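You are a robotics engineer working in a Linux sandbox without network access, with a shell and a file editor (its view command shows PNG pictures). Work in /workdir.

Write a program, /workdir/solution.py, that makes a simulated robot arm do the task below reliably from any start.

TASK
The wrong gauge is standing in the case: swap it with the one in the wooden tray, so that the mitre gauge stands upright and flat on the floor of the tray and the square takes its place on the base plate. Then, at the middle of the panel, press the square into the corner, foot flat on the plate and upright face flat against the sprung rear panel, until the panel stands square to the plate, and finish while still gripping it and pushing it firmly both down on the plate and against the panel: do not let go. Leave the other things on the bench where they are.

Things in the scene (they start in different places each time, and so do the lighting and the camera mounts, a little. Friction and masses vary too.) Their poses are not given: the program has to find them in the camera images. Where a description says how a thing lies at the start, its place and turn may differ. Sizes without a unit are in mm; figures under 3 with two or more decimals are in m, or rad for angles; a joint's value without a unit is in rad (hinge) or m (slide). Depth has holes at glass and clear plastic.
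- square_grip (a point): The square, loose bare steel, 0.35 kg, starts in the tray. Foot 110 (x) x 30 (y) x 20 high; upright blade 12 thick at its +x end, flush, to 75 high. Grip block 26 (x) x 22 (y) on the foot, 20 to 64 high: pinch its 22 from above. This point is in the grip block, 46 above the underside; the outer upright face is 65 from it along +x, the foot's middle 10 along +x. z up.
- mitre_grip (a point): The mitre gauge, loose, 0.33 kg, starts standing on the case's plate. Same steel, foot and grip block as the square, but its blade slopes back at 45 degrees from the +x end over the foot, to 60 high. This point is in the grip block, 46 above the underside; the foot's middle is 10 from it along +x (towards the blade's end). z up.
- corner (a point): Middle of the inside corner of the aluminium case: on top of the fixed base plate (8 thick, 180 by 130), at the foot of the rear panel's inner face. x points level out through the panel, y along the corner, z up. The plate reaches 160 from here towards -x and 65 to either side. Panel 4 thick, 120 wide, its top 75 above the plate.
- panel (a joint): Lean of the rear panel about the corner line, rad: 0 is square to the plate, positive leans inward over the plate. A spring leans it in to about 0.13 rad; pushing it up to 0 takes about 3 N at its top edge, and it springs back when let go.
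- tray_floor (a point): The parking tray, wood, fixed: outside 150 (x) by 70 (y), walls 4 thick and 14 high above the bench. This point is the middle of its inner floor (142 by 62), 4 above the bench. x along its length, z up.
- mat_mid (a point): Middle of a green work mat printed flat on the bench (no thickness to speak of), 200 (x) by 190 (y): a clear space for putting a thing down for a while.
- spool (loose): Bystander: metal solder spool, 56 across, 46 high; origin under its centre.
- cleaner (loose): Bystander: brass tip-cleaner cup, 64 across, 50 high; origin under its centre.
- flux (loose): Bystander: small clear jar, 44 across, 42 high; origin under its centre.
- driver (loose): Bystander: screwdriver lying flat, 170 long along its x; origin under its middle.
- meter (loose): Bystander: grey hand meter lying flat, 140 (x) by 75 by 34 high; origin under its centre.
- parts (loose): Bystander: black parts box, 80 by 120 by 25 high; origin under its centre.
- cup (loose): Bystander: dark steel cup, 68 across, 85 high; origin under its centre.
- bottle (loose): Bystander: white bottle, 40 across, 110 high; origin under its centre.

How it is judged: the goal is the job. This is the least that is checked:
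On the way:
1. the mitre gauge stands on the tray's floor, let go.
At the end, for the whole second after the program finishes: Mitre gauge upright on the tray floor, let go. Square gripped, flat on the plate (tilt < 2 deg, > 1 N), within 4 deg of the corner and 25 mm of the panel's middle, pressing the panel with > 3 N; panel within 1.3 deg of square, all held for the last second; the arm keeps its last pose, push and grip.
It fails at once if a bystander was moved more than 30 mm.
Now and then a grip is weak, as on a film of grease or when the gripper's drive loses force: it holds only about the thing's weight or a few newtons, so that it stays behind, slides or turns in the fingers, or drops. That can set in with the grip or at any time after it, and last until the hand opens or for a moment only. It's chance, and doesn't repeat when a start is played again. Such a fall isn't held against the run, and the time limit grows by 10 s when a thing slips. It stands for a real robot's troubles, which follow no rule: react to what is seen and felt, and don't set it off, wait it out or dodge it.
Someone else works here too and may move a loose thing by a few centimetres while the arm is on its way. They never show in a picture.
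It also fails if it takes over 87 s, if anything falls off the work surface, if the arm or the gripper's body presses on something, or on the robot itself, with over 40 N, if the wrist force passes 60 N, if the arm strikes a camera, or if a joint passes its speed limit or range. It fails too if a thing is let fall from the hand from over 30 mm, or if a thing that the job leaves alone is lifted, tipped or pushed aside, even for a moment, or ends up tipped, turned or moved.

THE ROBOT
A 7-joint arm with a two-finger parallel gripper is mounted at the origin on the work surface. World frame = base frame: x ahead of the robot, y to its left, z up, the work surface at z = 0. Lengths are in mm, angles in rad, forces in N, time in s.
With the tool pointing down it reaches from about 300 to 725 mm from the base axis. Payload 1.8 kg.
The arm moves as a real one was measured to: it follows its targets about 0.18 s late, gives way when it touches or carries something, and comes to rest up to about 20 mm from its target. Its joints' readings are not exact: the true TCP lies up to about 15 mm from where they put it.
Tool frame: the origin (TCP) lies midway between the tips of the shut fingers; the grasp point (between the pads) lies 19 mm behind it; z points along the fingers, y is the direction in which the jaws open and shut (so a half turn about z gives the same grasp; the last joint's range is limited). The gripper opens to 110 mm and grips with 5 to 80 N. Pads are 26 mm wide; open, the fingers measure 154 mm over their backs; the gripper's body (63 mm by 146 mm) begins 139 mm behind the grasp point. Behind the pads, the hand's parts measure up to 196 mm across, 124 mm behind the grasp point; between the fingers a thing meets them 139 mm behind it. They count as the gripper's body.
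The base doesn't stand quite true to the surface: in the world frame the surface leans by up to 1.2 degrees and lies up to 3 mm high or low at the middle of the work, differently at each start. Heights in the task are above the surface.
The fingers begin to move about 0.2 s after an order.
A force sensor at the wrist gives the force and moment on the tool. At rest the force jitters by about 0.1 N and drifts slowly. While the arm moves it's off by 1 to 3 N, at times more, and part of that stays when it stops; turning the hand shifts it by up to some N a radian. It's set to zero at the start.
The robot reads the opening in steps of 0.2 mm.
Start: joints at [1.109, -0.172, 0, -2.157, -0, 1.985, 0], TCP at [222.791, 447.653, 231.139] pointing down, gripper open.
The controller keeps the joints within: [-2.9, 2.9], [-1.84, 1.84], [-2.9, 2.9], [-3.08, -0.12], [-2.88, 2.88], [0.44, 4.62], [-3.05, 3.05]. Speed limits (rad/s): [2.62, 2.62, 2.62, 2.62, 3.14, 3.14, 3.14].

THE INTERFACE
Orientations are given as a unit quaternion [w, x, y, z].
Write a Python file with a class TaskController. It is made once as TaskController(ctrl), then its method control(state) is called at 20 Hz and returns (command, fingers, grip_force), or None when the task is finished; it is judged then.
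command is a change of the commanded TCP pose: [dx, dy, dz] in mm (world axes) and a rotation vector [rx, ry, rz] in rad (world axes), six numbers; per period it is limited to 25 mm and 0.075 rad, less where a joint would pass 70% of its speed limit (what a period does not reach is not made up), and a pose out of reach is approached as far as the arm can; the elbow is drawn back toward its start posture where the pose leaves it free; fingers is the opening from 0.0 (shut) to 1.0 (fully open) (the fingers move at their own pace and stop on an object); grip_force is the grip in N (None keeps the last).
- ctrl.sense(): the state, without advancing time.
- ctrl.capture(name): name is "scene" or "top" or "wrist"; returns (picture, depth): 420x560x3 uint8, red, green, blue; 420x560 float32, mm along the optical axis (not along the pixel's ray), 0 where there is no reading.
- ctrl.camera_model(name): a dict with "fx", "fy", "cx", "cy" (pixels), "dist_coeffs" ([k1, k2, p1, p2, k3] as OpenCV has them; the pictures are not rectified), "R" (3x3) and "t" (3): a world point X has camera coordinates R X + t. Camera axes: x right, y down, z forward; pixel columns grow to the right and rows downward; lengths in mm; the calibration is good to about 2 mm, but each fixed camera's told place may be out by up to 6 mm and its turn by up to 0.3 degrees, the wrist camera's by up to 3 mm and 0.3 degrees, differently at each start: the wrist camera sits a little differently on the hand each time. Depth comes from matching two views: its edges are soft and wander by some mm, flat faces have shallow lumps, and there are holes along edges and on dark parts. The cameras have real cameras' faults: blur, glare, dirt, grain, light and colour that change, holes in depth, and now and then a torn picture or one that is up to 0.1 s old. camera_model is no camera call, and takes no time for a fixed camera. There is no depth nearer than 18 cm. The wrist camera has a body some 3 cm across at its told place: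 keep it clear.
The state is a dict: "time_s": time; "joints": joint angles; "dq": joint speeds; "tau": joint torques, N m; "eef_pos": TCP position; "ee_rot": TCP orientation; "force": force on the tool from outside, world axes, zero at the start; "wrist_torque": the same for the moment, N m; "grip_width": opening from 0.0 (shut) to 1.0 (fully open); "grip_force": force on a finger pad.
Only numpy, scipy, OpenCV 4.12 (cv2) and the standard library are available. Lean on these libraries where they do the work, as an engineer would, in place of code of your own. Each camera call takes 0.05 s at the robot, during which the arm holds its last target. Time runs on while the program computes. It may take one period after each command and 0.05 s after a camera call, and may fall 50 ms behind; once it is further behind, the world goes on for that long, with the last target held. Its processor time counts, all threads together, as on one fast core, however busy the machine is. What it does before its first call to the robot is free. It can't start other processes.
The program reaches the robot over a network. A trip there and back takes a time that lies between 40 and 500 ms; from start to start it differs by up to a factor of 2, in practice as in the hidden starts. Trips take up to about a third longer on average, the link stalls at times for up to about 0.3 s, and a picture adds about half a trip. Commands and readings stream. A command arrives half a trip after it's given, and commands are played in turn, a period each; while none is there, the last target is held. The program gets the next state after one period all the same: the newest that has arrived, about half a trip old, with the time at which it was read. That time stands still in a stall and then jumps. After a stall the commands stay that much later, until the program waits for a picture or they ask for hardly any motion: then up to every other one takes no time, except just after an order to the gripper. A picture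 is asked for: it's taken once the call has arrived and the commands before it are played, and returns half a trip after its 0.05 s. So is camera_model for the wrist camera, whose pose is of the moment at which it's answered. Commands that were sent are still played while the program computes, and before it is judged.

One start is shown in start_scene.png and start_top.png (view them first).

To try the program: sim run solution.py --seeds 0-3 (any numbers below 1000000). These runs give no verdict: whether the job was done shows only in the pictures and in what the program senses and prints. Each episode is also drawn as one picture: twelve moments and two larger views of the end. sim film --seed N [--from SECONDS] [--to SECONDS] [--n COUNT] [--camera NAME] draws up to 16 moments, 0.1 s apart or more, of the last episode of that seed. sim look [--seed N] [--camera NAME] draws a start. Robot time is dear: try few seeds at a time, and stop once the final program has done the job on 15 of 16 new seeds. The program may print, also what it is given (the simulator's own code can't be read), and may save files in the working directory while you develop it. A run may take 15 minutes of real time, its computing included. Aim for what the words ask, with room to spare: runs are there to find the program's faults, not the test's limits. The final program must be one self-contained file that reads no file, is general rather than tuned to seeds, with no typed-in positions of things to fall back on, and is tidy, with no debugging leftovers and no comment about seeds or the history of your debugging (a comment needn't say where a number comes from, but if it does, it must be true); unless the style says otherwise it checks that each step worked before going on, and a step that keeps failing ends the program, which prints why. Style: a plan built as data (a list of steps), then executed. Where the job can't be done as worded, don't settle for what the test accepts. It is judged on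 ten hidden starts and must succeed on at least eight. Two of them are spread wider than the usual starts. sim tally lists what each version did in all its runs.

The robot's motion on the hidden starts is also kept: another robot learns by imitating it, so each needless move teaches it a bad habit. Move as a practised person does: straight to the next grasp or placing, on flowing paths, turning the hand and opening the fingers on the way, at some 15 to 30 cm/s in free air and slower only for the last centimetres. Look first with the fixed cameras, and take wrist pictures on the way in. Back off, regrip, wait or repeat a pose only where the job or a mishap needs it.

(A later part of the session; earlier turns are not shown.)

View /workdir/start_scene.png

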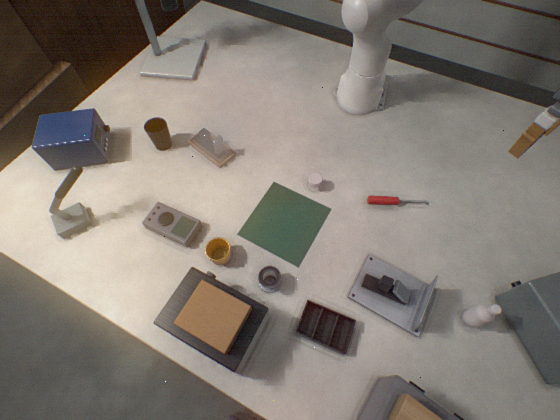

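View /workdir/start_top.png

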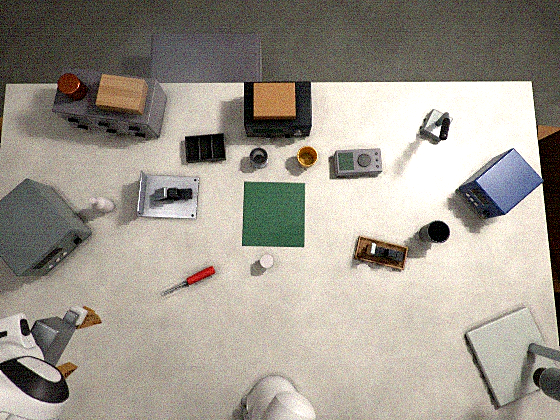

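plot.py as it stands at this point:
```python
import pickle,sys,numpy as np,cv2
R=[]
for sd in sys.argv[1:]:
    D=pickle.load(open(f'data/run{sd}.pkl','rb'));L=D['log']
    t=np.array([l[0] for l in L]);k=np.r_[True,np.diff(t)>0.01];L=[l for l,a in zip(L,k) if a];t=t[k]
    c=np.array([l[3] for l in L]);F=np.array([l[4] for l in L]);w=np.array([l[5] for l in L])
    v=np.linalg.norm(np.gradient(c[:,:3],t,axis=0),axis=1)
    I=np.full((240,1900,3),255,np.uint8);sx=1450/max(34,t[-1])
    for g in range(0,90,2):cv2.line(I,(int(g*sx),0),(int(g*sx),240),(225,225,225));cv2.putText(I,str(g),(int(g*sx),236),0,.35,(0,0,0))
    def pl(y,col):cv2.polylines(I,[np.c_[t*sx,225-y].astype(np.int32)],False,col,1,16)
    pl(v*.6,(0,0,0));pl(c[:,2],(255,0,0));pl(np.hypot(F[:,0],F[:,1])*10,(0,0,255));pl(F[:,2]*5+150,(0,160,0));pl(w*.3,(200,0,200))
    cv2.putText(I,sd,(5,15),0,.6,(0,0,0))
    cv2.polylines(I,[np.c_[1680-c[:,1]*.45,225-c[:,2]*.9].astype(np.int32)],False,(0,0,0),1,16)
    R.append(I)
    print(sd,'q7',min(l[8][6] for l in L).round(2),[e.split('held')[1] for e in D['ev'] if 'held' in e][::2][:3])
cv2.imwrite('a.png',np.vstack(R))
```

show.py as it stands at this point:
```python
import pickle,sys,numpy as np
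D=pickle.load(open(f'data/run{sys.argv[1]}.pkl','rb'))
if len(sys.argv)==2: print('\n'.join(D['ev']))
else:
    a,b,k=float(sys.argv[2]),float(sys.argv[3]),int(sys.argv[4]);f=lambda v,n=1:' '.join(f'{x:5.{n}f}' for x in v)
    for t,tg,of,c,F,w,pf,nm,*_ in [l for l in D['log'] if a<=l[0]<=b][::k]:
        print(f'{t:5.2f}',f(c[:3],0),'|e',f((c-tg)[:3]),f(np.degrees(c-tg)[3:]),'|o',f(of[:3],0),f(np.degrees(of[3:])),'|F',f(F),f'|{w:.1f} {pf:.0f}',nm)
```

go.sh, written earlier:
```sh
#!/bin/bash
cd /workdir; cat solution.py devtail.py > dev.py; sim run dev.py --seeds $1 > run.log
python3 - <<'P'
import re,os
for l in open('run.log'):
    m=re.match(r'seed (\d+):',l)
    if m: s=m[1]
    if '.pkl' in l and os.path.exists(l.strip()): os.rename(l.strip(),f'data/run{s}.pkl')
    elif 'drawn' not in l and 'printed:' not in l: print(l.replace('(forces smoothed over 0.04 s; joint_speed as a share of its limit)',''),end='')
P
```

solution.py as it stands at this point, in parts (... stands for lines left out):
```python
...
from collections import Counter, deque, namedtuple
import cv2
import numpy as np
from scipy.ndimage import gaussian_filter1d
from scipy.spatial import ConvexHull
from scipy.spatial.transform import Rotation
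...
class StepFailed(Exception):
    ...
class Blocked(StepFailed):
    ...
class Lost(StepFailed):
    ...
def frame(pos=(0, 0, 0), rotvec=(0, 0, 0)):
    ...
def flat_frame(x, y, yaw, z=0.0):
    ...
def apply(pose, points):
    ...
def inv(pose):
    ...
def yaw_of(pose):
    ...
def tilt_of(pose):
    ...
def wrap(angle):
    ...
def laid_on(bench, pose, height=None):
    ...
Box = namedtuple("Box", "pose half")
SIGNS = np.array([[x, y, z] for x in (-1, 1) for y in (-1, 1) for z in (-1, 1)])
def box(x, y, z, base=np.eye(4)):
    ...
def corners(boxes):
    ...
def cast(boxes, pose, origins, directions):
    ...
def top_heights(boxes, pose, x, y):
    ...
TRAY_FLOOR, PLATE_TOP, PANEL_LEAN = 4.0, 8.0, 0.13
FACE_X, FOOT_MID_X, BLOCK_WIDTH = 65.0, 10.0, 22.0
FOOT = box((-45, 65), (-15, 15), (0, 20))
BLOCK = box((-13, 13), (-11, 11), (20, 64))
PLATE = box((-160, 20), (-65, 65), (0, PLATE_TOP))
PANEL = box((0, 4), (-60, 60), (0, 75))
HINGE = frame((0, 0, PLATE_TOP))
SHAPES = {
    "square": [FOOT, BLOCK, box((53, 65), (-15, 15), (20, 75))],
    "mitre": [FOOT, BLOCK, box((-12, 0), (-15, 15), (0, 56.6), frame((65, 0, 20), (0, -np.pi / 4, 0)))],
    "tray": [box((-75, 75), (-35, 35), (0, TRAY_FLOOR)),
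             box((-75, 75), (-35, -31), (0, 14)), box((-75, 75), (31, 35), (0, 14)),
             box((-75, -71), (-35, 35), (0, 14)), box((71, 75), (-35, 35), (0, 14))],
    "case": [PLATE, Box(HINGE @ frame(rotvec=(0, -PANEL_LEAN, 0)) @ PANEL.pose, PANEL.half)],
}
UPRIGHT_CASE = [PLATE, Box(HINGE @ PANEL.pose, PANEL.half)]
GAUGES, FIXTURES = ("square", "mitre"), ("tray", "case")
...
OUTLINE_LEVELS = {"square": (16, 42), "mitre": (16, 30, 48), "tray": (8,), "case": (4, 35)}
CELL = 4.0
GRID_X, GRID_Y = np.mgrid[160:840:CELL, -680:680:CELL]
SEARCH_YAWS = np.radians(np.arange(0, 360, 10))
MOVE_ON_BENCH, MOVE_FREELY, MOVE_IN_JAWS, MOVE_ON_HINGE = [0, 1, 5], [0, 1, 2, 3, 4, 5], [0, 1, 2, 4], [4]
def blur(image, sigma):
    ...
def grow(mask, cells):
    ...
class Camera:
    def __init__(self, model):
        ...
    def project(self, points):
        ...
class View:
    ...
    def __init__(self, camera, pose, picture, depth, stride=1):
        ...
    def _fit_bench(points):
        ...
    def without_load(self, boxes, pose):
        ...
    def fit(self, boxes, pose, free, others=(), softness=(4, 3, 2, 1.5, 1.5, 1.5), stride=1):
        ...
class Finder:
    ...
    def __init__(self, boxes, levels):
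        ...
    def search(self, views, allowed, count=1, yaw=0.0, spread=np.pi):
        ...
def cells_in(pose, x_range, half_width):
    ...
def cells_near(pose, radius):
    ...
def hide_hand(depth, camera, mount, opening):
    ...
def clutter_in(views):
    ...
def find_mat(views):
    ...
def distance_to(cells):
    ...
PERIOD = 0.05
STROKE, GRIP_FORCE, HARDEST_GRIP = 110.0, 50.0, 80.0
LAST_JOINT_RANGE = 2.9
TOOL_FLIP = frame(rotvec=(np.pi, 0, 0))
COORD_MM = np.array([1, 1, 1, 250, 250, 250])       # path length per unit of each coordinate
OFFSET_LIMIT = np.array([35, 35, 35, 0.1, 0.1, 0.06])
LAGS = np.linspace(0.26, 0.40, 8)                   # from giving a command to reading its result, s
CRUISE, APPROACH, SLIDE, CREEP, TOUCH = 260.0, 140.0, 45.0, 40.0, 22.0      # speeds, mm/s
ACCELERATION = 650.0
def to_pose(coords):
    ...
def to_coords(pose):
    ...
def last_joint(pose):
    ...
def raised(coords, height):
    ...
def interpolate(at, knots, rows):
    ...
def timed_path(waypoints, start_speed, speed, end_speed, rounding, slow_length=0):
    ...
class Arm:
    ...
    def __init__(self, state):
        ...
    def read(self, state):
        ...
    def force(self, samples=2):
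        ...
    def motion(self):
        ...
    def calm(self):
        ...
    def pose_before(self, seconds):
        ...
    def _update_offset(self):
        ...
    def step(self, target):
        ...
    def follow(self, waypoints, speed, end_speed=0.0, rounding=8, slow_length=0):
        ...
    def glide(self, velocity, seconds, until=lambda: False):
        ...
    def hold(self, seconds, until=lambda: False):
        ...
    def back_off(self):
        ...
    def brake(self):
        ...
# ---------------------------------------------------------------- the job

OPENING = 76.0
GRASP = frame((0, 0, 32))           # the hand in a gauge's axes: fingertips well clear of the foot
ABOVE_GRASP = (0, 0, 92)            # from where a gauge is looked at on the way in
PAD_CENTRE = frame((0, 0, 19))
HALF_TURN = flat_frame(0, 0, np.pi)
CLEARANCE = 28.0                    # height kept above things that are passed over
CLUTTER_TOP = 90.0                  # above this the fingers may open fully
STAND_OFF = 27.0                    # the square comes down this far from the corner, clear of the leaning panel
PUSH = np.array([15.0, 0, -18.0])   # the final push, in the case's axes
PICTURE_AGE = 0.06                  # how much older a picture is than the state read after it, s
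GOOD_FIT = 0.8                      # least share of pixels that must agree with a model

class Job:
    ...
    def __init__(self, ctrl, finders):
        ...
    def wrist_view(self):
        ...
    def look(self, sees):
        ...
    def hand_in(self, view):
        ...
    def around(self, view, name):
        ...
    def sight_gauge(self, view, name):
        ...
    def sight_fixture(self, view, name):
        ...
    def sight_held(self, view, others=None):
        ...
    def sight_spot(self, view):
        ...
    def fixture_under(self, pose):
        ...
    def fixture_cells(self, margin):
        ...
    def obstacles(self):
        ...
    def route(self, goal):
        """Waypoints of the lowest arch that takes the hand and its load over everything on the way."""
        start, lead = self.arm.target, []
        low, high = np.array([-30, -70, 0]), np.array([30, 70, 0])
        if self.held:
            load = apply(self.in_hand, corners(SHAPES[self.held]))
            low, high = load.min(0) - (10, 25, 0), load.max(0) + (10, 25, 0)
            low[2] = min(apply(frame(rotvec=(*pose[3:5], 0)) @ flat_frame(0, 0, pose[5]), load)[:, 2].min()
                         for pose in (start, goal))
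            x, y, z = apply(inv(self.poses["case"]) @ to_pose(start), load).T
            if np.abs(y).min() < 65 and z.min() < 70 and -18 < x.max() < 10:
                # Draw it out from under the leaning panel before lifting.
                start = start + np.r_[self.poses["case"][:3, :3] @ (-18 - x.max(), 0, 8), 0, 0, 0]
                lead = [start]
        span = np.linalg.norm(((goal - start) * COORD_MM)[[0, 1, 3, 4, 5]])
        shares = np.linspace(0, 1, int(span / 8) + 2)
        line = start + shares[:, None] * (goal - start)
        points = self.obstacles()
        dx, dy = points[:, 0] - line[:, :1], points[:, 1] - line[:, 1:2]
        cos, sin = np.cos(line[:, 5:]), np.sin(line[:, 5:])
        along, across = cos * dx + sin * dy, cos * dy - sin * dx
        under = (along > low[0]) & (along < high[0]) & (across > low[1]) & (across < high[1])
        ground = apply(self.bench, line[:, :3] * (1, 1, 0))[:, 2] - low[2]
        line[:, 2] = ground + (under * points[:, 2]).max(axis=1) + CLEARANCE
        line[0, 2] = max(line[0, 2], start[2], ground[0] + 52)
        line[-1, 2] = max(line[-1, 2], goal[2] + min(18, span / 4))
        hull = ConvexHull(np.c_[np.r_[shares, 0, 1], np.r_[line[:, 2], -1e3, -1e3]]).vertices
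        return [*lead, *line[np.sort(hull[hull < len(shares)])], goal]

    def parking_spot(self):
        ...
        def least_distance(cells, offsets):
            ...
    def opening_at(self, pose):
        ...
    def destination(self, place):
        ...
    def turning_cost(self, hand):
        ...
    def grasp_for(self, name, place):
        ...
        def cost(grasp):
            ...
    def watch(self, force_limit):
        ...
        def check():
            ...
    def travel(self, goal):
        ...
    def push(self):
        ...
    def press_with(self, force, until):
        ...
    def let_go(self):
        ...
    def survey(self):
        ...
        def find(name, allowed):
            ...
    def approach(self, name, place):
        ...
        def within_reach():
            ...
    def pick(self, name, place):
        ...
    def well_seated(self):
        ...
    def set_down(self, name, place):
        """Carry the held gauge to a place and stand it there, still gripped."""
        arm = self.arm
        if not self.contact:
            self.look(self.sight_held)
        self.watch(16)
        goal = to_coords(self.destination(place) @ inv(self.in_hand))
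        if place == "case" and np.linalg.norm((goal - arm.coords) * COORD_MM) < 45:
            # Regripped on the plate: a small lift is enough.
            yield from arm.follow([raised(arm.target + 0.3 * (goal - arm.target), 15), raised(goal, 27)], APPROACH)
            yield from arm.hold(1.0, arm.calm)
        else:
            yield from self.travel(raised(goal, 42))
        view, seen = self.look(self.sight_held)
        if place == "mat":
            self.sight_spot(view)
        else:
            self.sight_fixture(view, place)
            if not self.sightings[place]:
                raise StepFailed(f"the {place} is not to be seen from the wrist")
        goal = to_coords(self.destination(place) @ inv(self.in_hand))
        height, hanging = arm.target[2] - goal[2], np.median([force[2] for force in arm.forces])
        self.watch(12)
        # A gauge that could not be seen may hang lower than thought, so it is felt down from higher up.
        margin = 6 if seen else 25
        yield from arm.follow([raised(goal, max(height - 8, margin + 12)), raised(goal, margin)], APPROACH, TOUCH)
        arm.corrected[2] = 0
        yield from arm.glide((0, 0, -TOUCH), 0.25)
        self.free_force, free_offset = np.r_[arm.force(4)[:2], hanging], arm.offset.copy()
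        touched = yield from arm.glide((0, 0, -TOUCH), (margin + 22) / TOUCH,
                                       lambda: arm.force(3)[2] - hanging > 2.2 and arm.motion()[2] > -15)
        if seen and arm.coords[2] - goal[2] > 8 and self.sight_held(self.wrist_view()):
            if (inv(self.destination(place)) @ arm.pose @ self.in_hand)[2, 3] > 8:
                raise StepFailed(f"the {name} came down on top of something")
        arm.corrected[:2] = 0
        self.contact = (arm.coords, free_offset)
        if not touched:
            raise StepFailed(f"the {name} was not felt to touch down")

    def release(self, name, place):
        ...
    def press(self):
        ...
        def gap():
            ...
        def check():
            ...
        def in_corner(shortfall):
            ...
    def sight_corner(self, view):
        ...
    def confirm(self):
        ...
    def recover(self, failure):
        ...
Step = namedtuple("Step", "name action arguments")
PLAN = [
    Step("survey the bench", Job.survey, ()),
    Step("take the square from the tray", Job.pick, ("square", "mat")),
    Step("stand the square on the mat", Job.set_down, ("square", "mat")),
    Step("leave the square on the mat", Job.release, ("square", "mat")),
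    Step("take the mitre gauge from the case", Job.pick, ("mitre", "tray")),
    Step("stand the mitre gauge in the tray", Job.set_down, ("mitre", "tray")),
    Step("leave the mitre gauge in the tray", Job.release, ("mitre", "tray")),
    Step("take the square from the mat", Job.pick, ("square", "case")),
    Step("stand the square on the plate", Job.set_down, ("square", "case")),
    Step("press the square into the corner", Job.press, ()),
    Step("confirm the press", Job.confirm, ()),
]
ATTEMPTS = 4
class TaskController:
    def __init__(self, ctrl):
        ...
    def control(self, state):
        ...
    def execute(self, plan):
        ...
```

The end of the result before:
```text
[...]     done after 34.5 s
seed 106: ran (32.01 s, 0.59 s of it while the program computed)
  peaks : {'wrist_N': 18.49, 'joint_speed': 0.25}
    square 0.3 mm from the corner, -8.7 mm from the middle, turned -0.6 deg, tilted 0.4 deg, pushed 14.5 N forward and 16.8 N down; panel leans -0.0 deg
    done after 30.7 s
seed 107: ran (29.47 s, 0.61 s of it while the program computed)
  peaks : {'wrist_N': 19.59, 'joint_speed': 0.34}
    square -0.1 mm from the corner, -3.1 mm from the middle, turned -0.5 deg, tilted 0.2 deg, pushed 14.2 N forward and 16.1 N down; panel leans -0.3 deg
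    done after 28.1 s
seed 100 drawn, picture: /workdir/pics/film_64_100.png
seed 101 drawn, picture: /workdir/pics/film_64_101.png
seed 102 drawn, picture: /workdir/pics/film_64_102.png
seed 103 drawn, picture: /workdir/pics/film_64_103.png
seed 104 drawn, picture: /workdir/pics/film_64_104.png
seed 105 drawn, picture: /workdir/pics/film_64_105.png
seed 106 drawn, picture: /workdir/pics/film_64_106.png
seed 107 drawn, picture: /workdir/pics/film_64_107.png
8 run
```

```bash
cd /workdir; sim run solution.py --seeds 108-115 | sed 's/(forces.*limit)//' | grep -v printed: | tee final2.log | grep -v drawn
python3 - <<'E'
import cv2,glob,numpy as np
T=[]
for s in range(100,116):
    f=sorted(glob.glob(f'/workdir/pics/film_*_{s}.png'))[-1];I=cv2.imread(f)
    a=cv2.resize(I[675:,:600][60:360,50:450],(300,225));b=cv2.resize(I[675:,600:][90:360,60:540],(400,225));c=cv2.resize(I[450:675,900:],(300,225))
    o=np.hstack([a,b,c]);cv2.putText(o,str(s),(4,20),0,.7,(0,0,255),2);T.append(o)
cv2.imwrite('/workdir/a.png',np.vstack([np.hstack(T[k:k+2]) for k in range(0,16,2)]))
E
```

View /workdir/a.png

```text
seed 108: ran (31.09 s, 0.59 s of it while the program computed)
  peaks : {'wrist_N': 18.83, 'joint_speed': 0.31}
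    square -0.2 mm from the corner, 2.0 mm from the middle, turned -0.3 deg, tilted 0.2 deg, pushed 14.1 N forward and 16.4 N down; panel leans -0.1 deg
    done after 29.7 s
seed 109: ran (30.94 s, 0.65 s of it while the program computed)
  peaks : {'wrist_N': 20.23, 'joint_speed': 0.27}
    square -0.3 mm from the corner, -7.3 mm from the middle, turned -0.1 deg, tilted 0.4 deg, pushed 14.1 N forward and 16.9 N down; panel leans -0.5 deg
    done after 29.6 s
seed 110: ran (40.17 s, 0.68 s of it while the program computed)
  peaks : {'wrist_N': 21.04, 'joint_speed': 0.37}
    24.8 s: 'stand the square on the plate' failed: the hand ran into something
    29.2 s: 'press the square into the corner' failed: the square has shifted in the fingers
    square -0.4 mm from the corner, -5.6 mm from the middle, turned 0.0 deg, tilted 0.5 deg, pushed 14.1 N forward and 19.9 N down; panel leans -0.4 deg
    done after 38.8 s
seed 111: ran (31.77 s, 0.61 s of it while the program computed)
  peaks : {'wrist_N': 20.58, 'joint_speed': 0.43}
    square 0.1 mm from the corner, 0.9 mm from the middle, turned -0.2 deg, tilted 0.1 deg, pushed 14.7 N forward and 17.5 N down; panel leans 0.0 deg
    done after 30.4 s
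seed 112: ran (30.27 s, 0.55 s of it while the program computed)
  peaks : {'wrist_N': 22.53, 'joint_speed': 0.28}
    square 0.1 mm from the corner, -2.7 mm from the middle, turned -0.2 deg, tilted 0.2 deg, pushed 15.4 N forward and 16.5 N down; panel leans -0.3 deg
    done after 28.9 s
seed 113: ran (28.73 s, 0.59 s of it while the program computed)
  peaks : {'wrist_N': 19.83, 'joint_speed': 0.28}
    square 0.1 mm from the corner, 0.5 mm from the middle, turned -0.1 deg, tilted 0.3 deg, pushed 14.8 N forward and 17.2 N down; panel leans 0.3 deg
    done after 27.4 s
seed 114: ran (30.37 s, 0.56 s of it while the program computed)
  peaks : {'wrist_N': 21.32, 'joint_speed': 0.29}
    square -0.6 mm from the corner, -7.9 mm from the middle, turned -0.0 deg, tilted 0.3 deg, pushed 14.7 N forward and 19.1 N down; panel leans -0.5 deg
    done after 29.0 s
seed 115: ran (32.08 s, 0.58 s of it while the program computed)
  peaks : {'wrist_N': 19.99, 'joint_speed': 0.24}
    square 0.0 mm from the corner, -7.7 mm from the middle, turned -0.3 deg, tilted 0.4 deg, pushed 14.4 N forward and 17.0 N down; panel leans -0.1 deg
    done after 30.7 s
8 run
```

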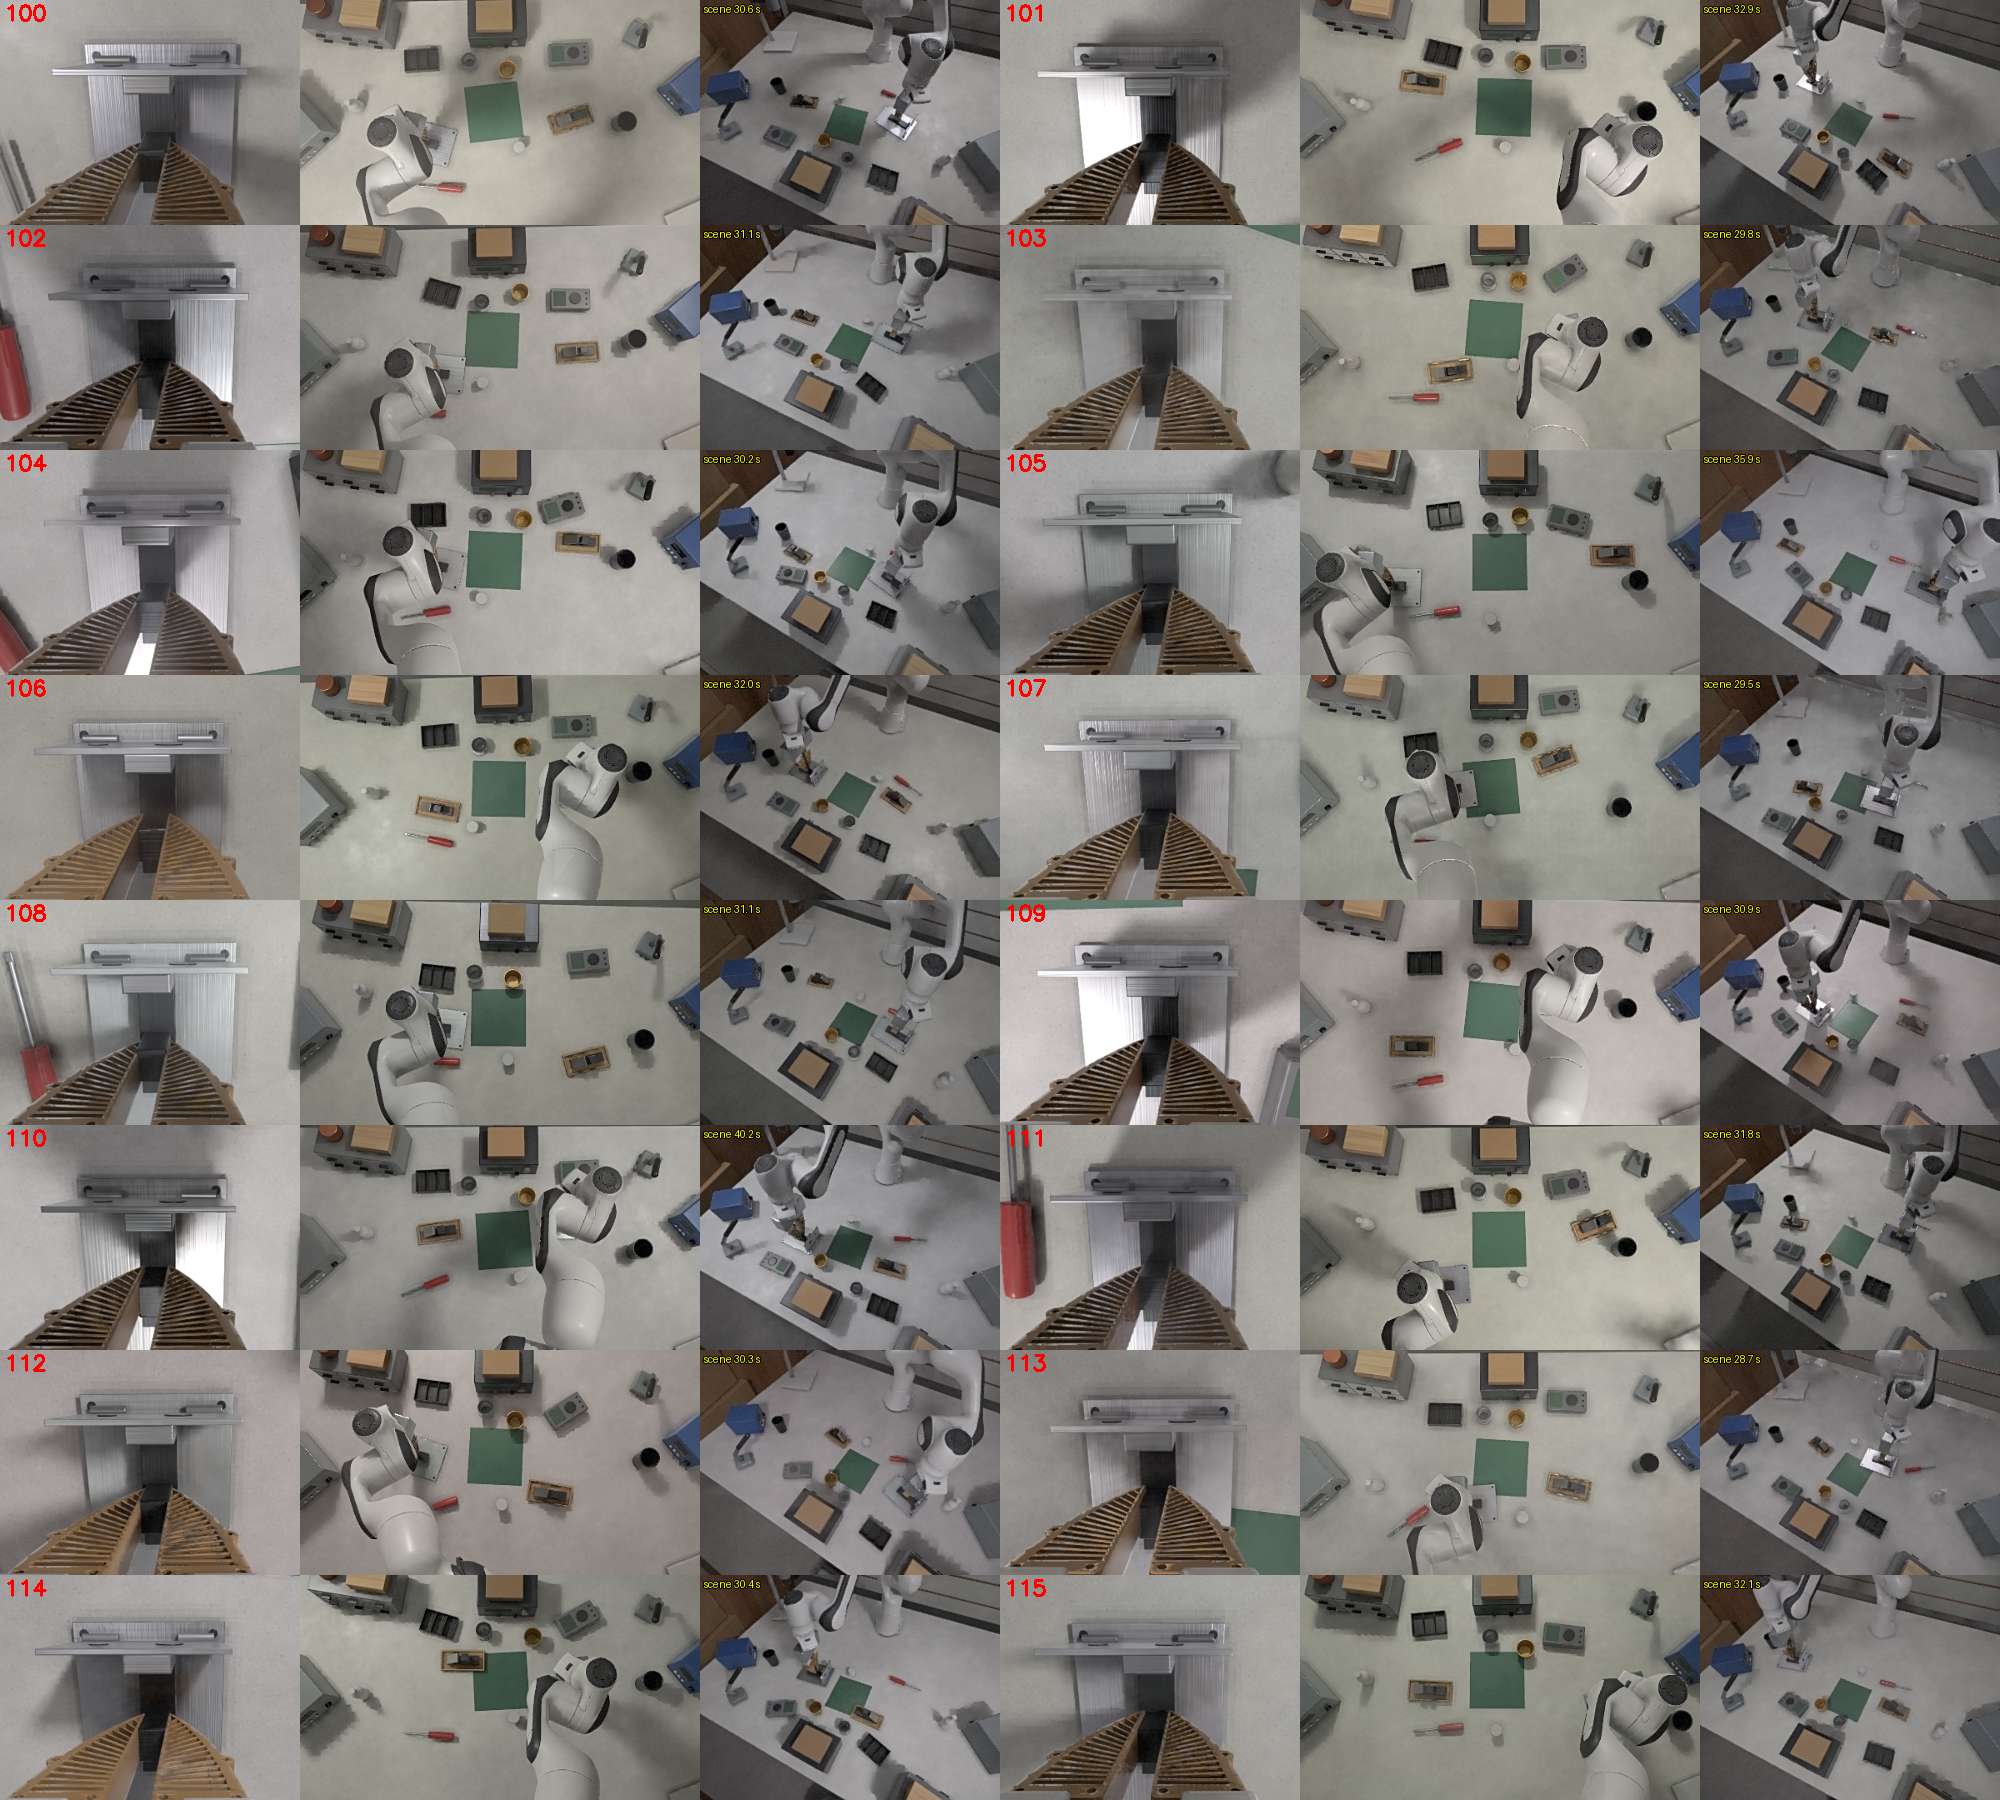

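```bash
cd /workdir; sim film --seed 110 --from 22.6 --to 25.6 --n 16 --camera wrist | tee o.txt; cp $(awk '{print $2}' o.txt) a.png; sim tally | tail -12
```

View /workdir/a.png

```text
picture: /workdir/pics/part_1_110.png
version 1, probe.py: 20 runs, on seeds 0-19; peak wrist force 0 N, highest fall 0 mm, largest shift of a thing to be left alone 0 mm
version 2, probe2.py: 2 runs, on seeds 1-2; peak wrist force 0 N, highest fall 0 mm, largest shift of a thing to be left alone 0 mm
version 3, probe2.py: 2 runs, on seeds 1-2; peak wrist force 21 N, highest fall 0 mm, largest shift of a thing to be left alone 0 mm
version 4, dev.py: 2 runs, on seeds 1-2; peak wrist force 21 N, highest fall 0 mm, largest shift of a thing to be left alone 0 mm
version 5, dev.py: 6 runs, on seeds 3-8; peak wrist force 17 N, highest fall 0 mm, largest shift of a thing to be left alone 0 mm
version 6, dev.py: 8 runs, on seeds 9-16; peak wrist force 24 N, highest fall 0 mm, largest shift of a thing to be left alone 0 mm
version 7, dev.py: 8 runs, on seeds 20-27; peak wrist force 24 N, highest fall 62 mm, largest shift of a thing to be left alone 0 mm
version 8, dev.py: 5 runs, on seeds 30-34; peak wrist force 22 N, highest fall 0 mm, largest shift of a thing to be left alone 0 mm
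version 9, dev.py: 3 runs, on seeds 40-42; peak wrist force 23 N, highest fall 0 mm, largest shift of a thing to be left alone 0 mm
version 10, solution.py as it stands: 16 runs, on seeds 100-115; peak wrist force 22 N, highest fall 0 mm, largest shift of a thing to be left alone 0 mm
```

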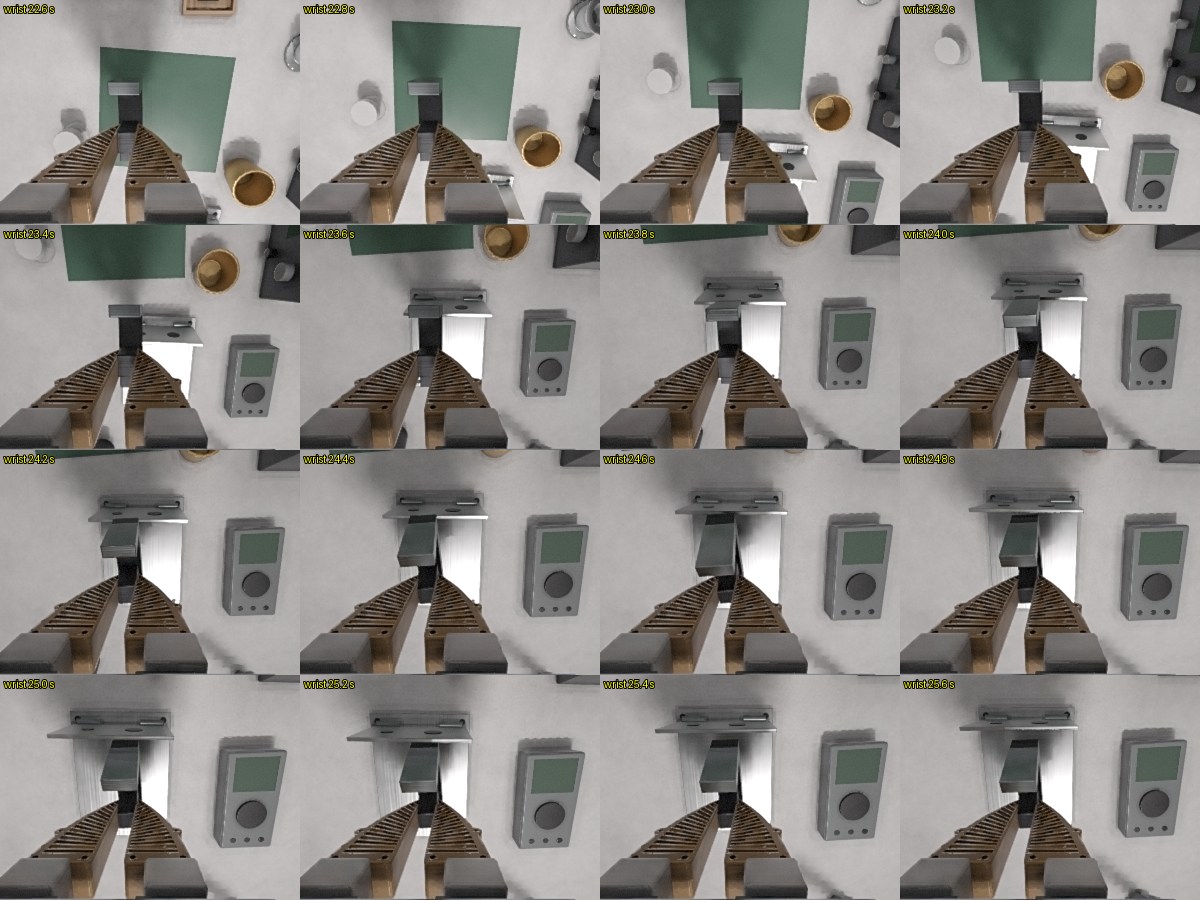

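```bash
cd /workdir; cat > clr.py <<'E'
import pickle,sys
from solution import *
def pts(bs):
    g=np.stack(np.meshgrid(*[np.linspace(-1,1,n) for n in (23,5,9)]),-1).reshape(-1,3);return np.vstack([apply(b.pose,g*b.half) for b in bs])
def dist(P,bs,pose): return min(np.linalg.norm(np.maximum(np.abs(apply(inv(pose@b.pose),P))-b.half,0),axis=1).min() for b in bs)
for sd in sys.argv[1:]:
    D=pickle.load(open(f'data/run{sd}.pkl','rb'));out={}
    for l in D['log']:
        if not l[7].startswith('set_down'):continue
        pc=[p for p in D['pics'] if p[0]<=l[0]+.01 and p[5]]
        if not pc: continue
        nx=[p for p in D['pics'] if p[0]>=pc[-1][0] and p[5]==pc[-1][5]];held=pc[-1][5];ih=nx[min(1,len(nx)-1)][6]
        g=to_pose(l[3])@ih;P=apply(g,pts(SHAPES[held]))
        k=held+'-panel';out[k]=min(out.get(k,999),dist(P,SHAPES['case'][1:],D['poses']['case']))
        k=held+'-wall';h=(inv(D['poses']['tray'])@g)[2,3]
        if h>8: out[k]=min(out.get(k,999),dist(P,SHAPES['tray'][1:],D['poses']['tray']))
    print(sd,'right' if D['poses']['case'][1,3]<0 else 'left ',{k:round(float(v)) for k,v in sorted(out.items())})
E
python3 clr.py 9 10 11 12 13 14 15 16 30 31 32 33 34 40 41 42
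```

```text
9 right {'mitre-panel': 8, 'mitre-wall': 15, 'square-panel': 13, 'square-wall': 9}
10 left  {'mitre-panel': 21, 'mitre-wall': 14, 'square-panel': 14, 'square-wall': 6}
11 left  {'mitre-panel': 36, 'mitre-wall': 14, 'square-panel': 19, 'square-wall': 9}
12 right {'mitre-panel': 10, 'mitre-wall': 15, 'square-panel': 10, 'square-wall': 6}
13 right {'mitre-panel': 13, 'mitre-wall': 13, 'square-panel': 17, 'square-wall': 6}
14 right {'mitre-panel': 8, 'mitre-wall': 7, 'square-panel': 12, 'square-wall': 14}
15 left  {'mitre-panel': 18, 'mitre-wall': 13, 'square-panel': 18, 'square-wall': 7}
16 right {'mitre-panel': 10, 'mitre-wall': 13, 'square-panel': 8, 'square-wall': 9}
30 left  {'mitre-panel': 32, 'mitre-wall': 14, 'square-panel': 16, 'square-wall': 7}
31 right {'mitre-panel': 15, 'mitre-wall': 14, 'square-panel': 13, 'square-wall': 10}
32 right {'mitre-panel': 8, 'mitre-wall': 10, 'square-panel': 17, 'square-wall': 11}
33 right {'mitre-panel': 19, 'mitre-wall': 14, 'square-panel': 20, 'square-wall': 9}
34 left  {'mitre-panel': 39, 'mitre-wall': 11, 'square-panel': 17, 'square-wall': 7}
40 right {'mitre-panel': 17, 'mitre-wall': 13, 'square-panel': 15, 'square-wall': 9}
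41 left  {'mitre-panel': 33, 'mitre-wall': 15, 'square-panel': 17, 'square-wall': 11}
42 left  {'mitre-panel': 22, 'mitre-wall': 14, 'square-panel': 9, 'square-wall': 11}
```

```bash
cd /workdir; python3 - <<'E'
exec(open('ed.py').read())
rep("load.min(0) - (10, 25, 0), load.max(0) + (10, 25, 0)","load.min(0) - (20, 25, 0), load.max(0) + (20, 25, 0)")
rep("CLEARANCE = 28.0","CLEARANCE = 30.0")
rep('''        goal = to_coords(self.destination(place) @ inv(self.in_hand))
        if place == "case" and np''','''        goal = to_coords(self.destination(place) @ inv(self.in_hand))
        hover, aside = 42, np.zeros(6)
        if place == "case":
            # Come down on a slant, and after crossing the panel stay above it until the hand has settled.
            aside[:3] = -10 * self.poses["case"][:3, 0]
            if (inv(self.poses["case"]) @ arm.pose)[0, 3] > -FACE_X:
                hover = 96
        if place == "case" and np''')
rep("self.travel(raised(goal, 42))","self.travel(raised(goal + aside, hover))")
rep('''        yield from arm.follow([raised(goal, max(height - 8, margin + 12)), raised(goal, margin)], APPROACH, TOUCH)
''','''        descent = [raised(goal + aside * (height > 30), max(height - 8, margin + 12)), raised(goal, margin)]
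        yield from arm.follow(descent, APPROACH, TOUCH, slow_length=6)
''')
save()
E
./go.sh 109-110; cp data/run109.pkl /tmp; ./go.sh 16-16;  ./go.sh 42-42; python3 clr.py 109 110 16 42; python3 plot.py 109 110 16 42 >/dev/null
```

View /workdir/a.png

```text
seed 109: ran (32.42 s, 0.62 s of it while the program computed)
  peaks : {'wrist_N': 21.55, 'joint_speed': 0.27}
    square -0.3 mm from the corner, -6.6 mm from the middle, turned 0.0 deg, tilted 0.3 deg, pushed 13.7 N forward and 16.9 N down; panel leans -0.5 deg
    done after 29.6 s
      AFTER (array([ 0.4, -6.4, -0.3]), array([-0.3,  0.3]), 0.1) lean -0.7 push [ 13.7  -2.3 -19.2]
seed 110: ran (32.8 s, 0.54 s of it while the program computed)
  peaks : {'wrist_N': 19.41, 'joint_speed': 0.31}
    square -0.8 mm from the corner, -4.9 mm from the middle, turned 0.1 deg, tilted 0.4 deg, pushed 13.8 N forward and 17.9 N down; panel leans -0.3 deg
    done after 30.0 s
      AFTER (array([ 0.7, -4.9,  0.2]), array([-0.4, -0.3]), 0.1) lean -0.3 push [ 13.6  -1.4 -18.9]
2 run
seed 16: ran (30.77 s, 0.55 s of it while the program computed)
  peaks : {'wrist_N': 19.92, 'joint_speed': 0.29}
    square -0.0 mm from the corner, -8.0 mm from the middle, turned -0.2 deg, tilted 0.4 deg, pushed 13.8 N forward and 16.5 N down; panel leans -0.2 deg
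    done after 28.0 s
      AFTER (array([ 0.3, -8. , -0. ]), array([-0.4, -0. ]), 0.0) lean -0.3 push [ 13.8  -1.  -18.2]
1 run
seed 42: ran (32.9 s, 0.65 s of it while the program computed)
  peaks : {'wrist_N': 20.53, 'joint_speed': 0.28}
    square -0.5 mm from the corner, -3.0 mm from the middle, turned -0.7 deg, tilted 0.5 deg, pushed 14.2 N forward and 16.3 N down; panel leans 0.2 deg
    done after 30.1 s
      AFTER (array([ 0.6, -3. ,  0.1]), array([ 0.2, -0.6]), -0.5) lean 0.3 push [ 14.4  -2.1 -18.6]
1 run
109 right {'mitre-panel': 24, 'mitre-wall': 12, 'square-panel': 18, 'square-wall': 7}
110 right {'mitre-panel': 7, 'mitre-wall': 14, 'square-panel': 17, 'square-wall': 11}
16 right {'mitre-panel': 14, 'mitre-wall': 13, 'square-panel': 18, 'square-wall': 9}
42 left  {'mitre-panel': 19, 'mitre-wall': 14, 'square-panel': 15, 'square-wall': 11}
```

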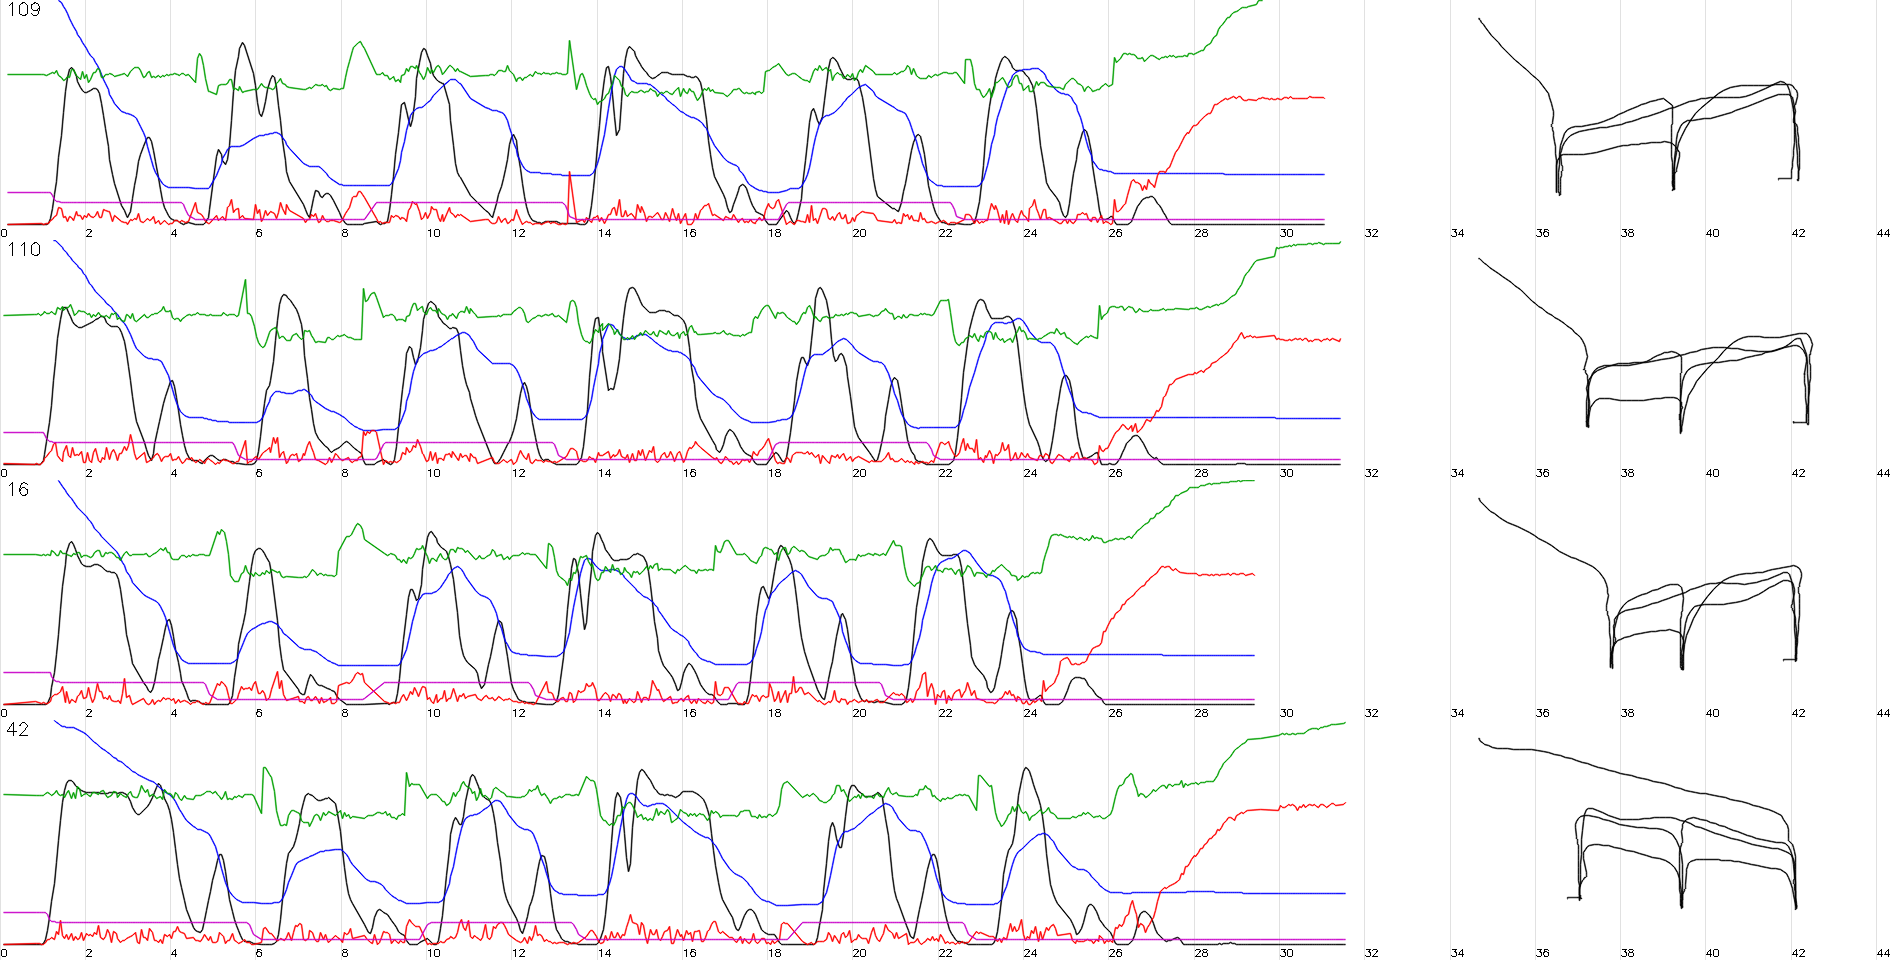

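```bash
cd /workdir; python3 - <<'E'
exec(open('ed.py').read())
rep("np.array([-30, -70, 0]), np.array([30, 70, 0])","np.array([-13, -70, 0]), np.array([13, 70, 0])")
rep("load.min(0) - (20, 25, 0), load.max(0) + (20, 25, 0)","load.min(0) - (0, 25, 0), load.max(0) + (0, 25, 0)")
rep("-18 < x.max() < 10","-22 < x.max() < 10")
rep("(-18 - x.max(), 0, 8)","(-22 - x.max(), 0, 12)")
rep('''        under = (along > low[0]) & (along < high[0]) & (across > low[1]) & (across < high[1])
''','''        # Keep a margin at both ends of the load, but not from what is left behind at the start.
        margins = [20, np.minimum(20, 4 + shares[:, None] * span / 2)]
        front, back = margins if (goal - start)[:2] @ (cos[0, 0], sin[0, 0]) > 0 else margins[::-1]
        under = (along > low[0] - back) & (along < high[0] + front) & (across > low[1]) & (across < high[1])
''')
save()
E
./go.sh 42-42; ./go.sh 110-110; python3 clr.py 42 110; python3 show.py 42 14 16 4 | cut -c1-26; awk 'length>120' solution.py
```

```text
seed 42: ran (32.17 s, 0.62 s of it while the program computed)
  peaks : {'wrist_N': 20.2, 'joint_speed': 0.28}
    square -0.1 mm from the corner, -1.9 mm from the middle, turned -0.3 deg, tilted 0.5 deg, pushed 14.2 N forward and 16.6 N down; panel leans 0.4 deg
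    done after 29.1 s
      AFTER (array([ 0.2, -2.1,  0. ]), array([ 0.1, -0.5]), -0.6) lean 0.3 push [ 14.5  -1.5 -18.1]
1 run
seed 110: ran (35.73 s, 0.61 s of it while the program computed)
  peaks : {'wrist_N': 19.49, 'joint_speed': 0.31}
    13.9 s: 'stand the mitre gauge in the tray' failed: the mitre slipped out of the fingers
    square -0.7 mm from the corner, -5.3 mm from the middle, turned 0.1 deg, tilted 0.4 deg, pushed 13.9 N forward and 18.7 N down; panel leans -0.3 deg
    done after 32.9 s
      AFTER (array([ 0.7, -5.3,  0.2]), array([ 0.1, -0.4]), -0.2) lean -0.4 push [ 13.9  -1.2 -18.8]
1 run
42 left  {'mitre-panel': 22, 'mitre-wall': 12, 'square-panel': 16, 'square-wall': 11}
110 right {'mitre-panel': 7, 'mitre-wall': 13, 'square-panel': 14, 'square-wall': 11}
14.00   581   223    50 |e
14.20   581   223    50 |e
14.40   582   221    61 |e
14.60   580   206    95 |e
14.79   569   168   127 |e
15.00   550   117   148 |e
15.20   523    67   145 |e
15.40   500    20   137 |e
15.60   480   -25   130 |e
15.80   460   -69   124 |e
16.00   440  -116   118 |e
```

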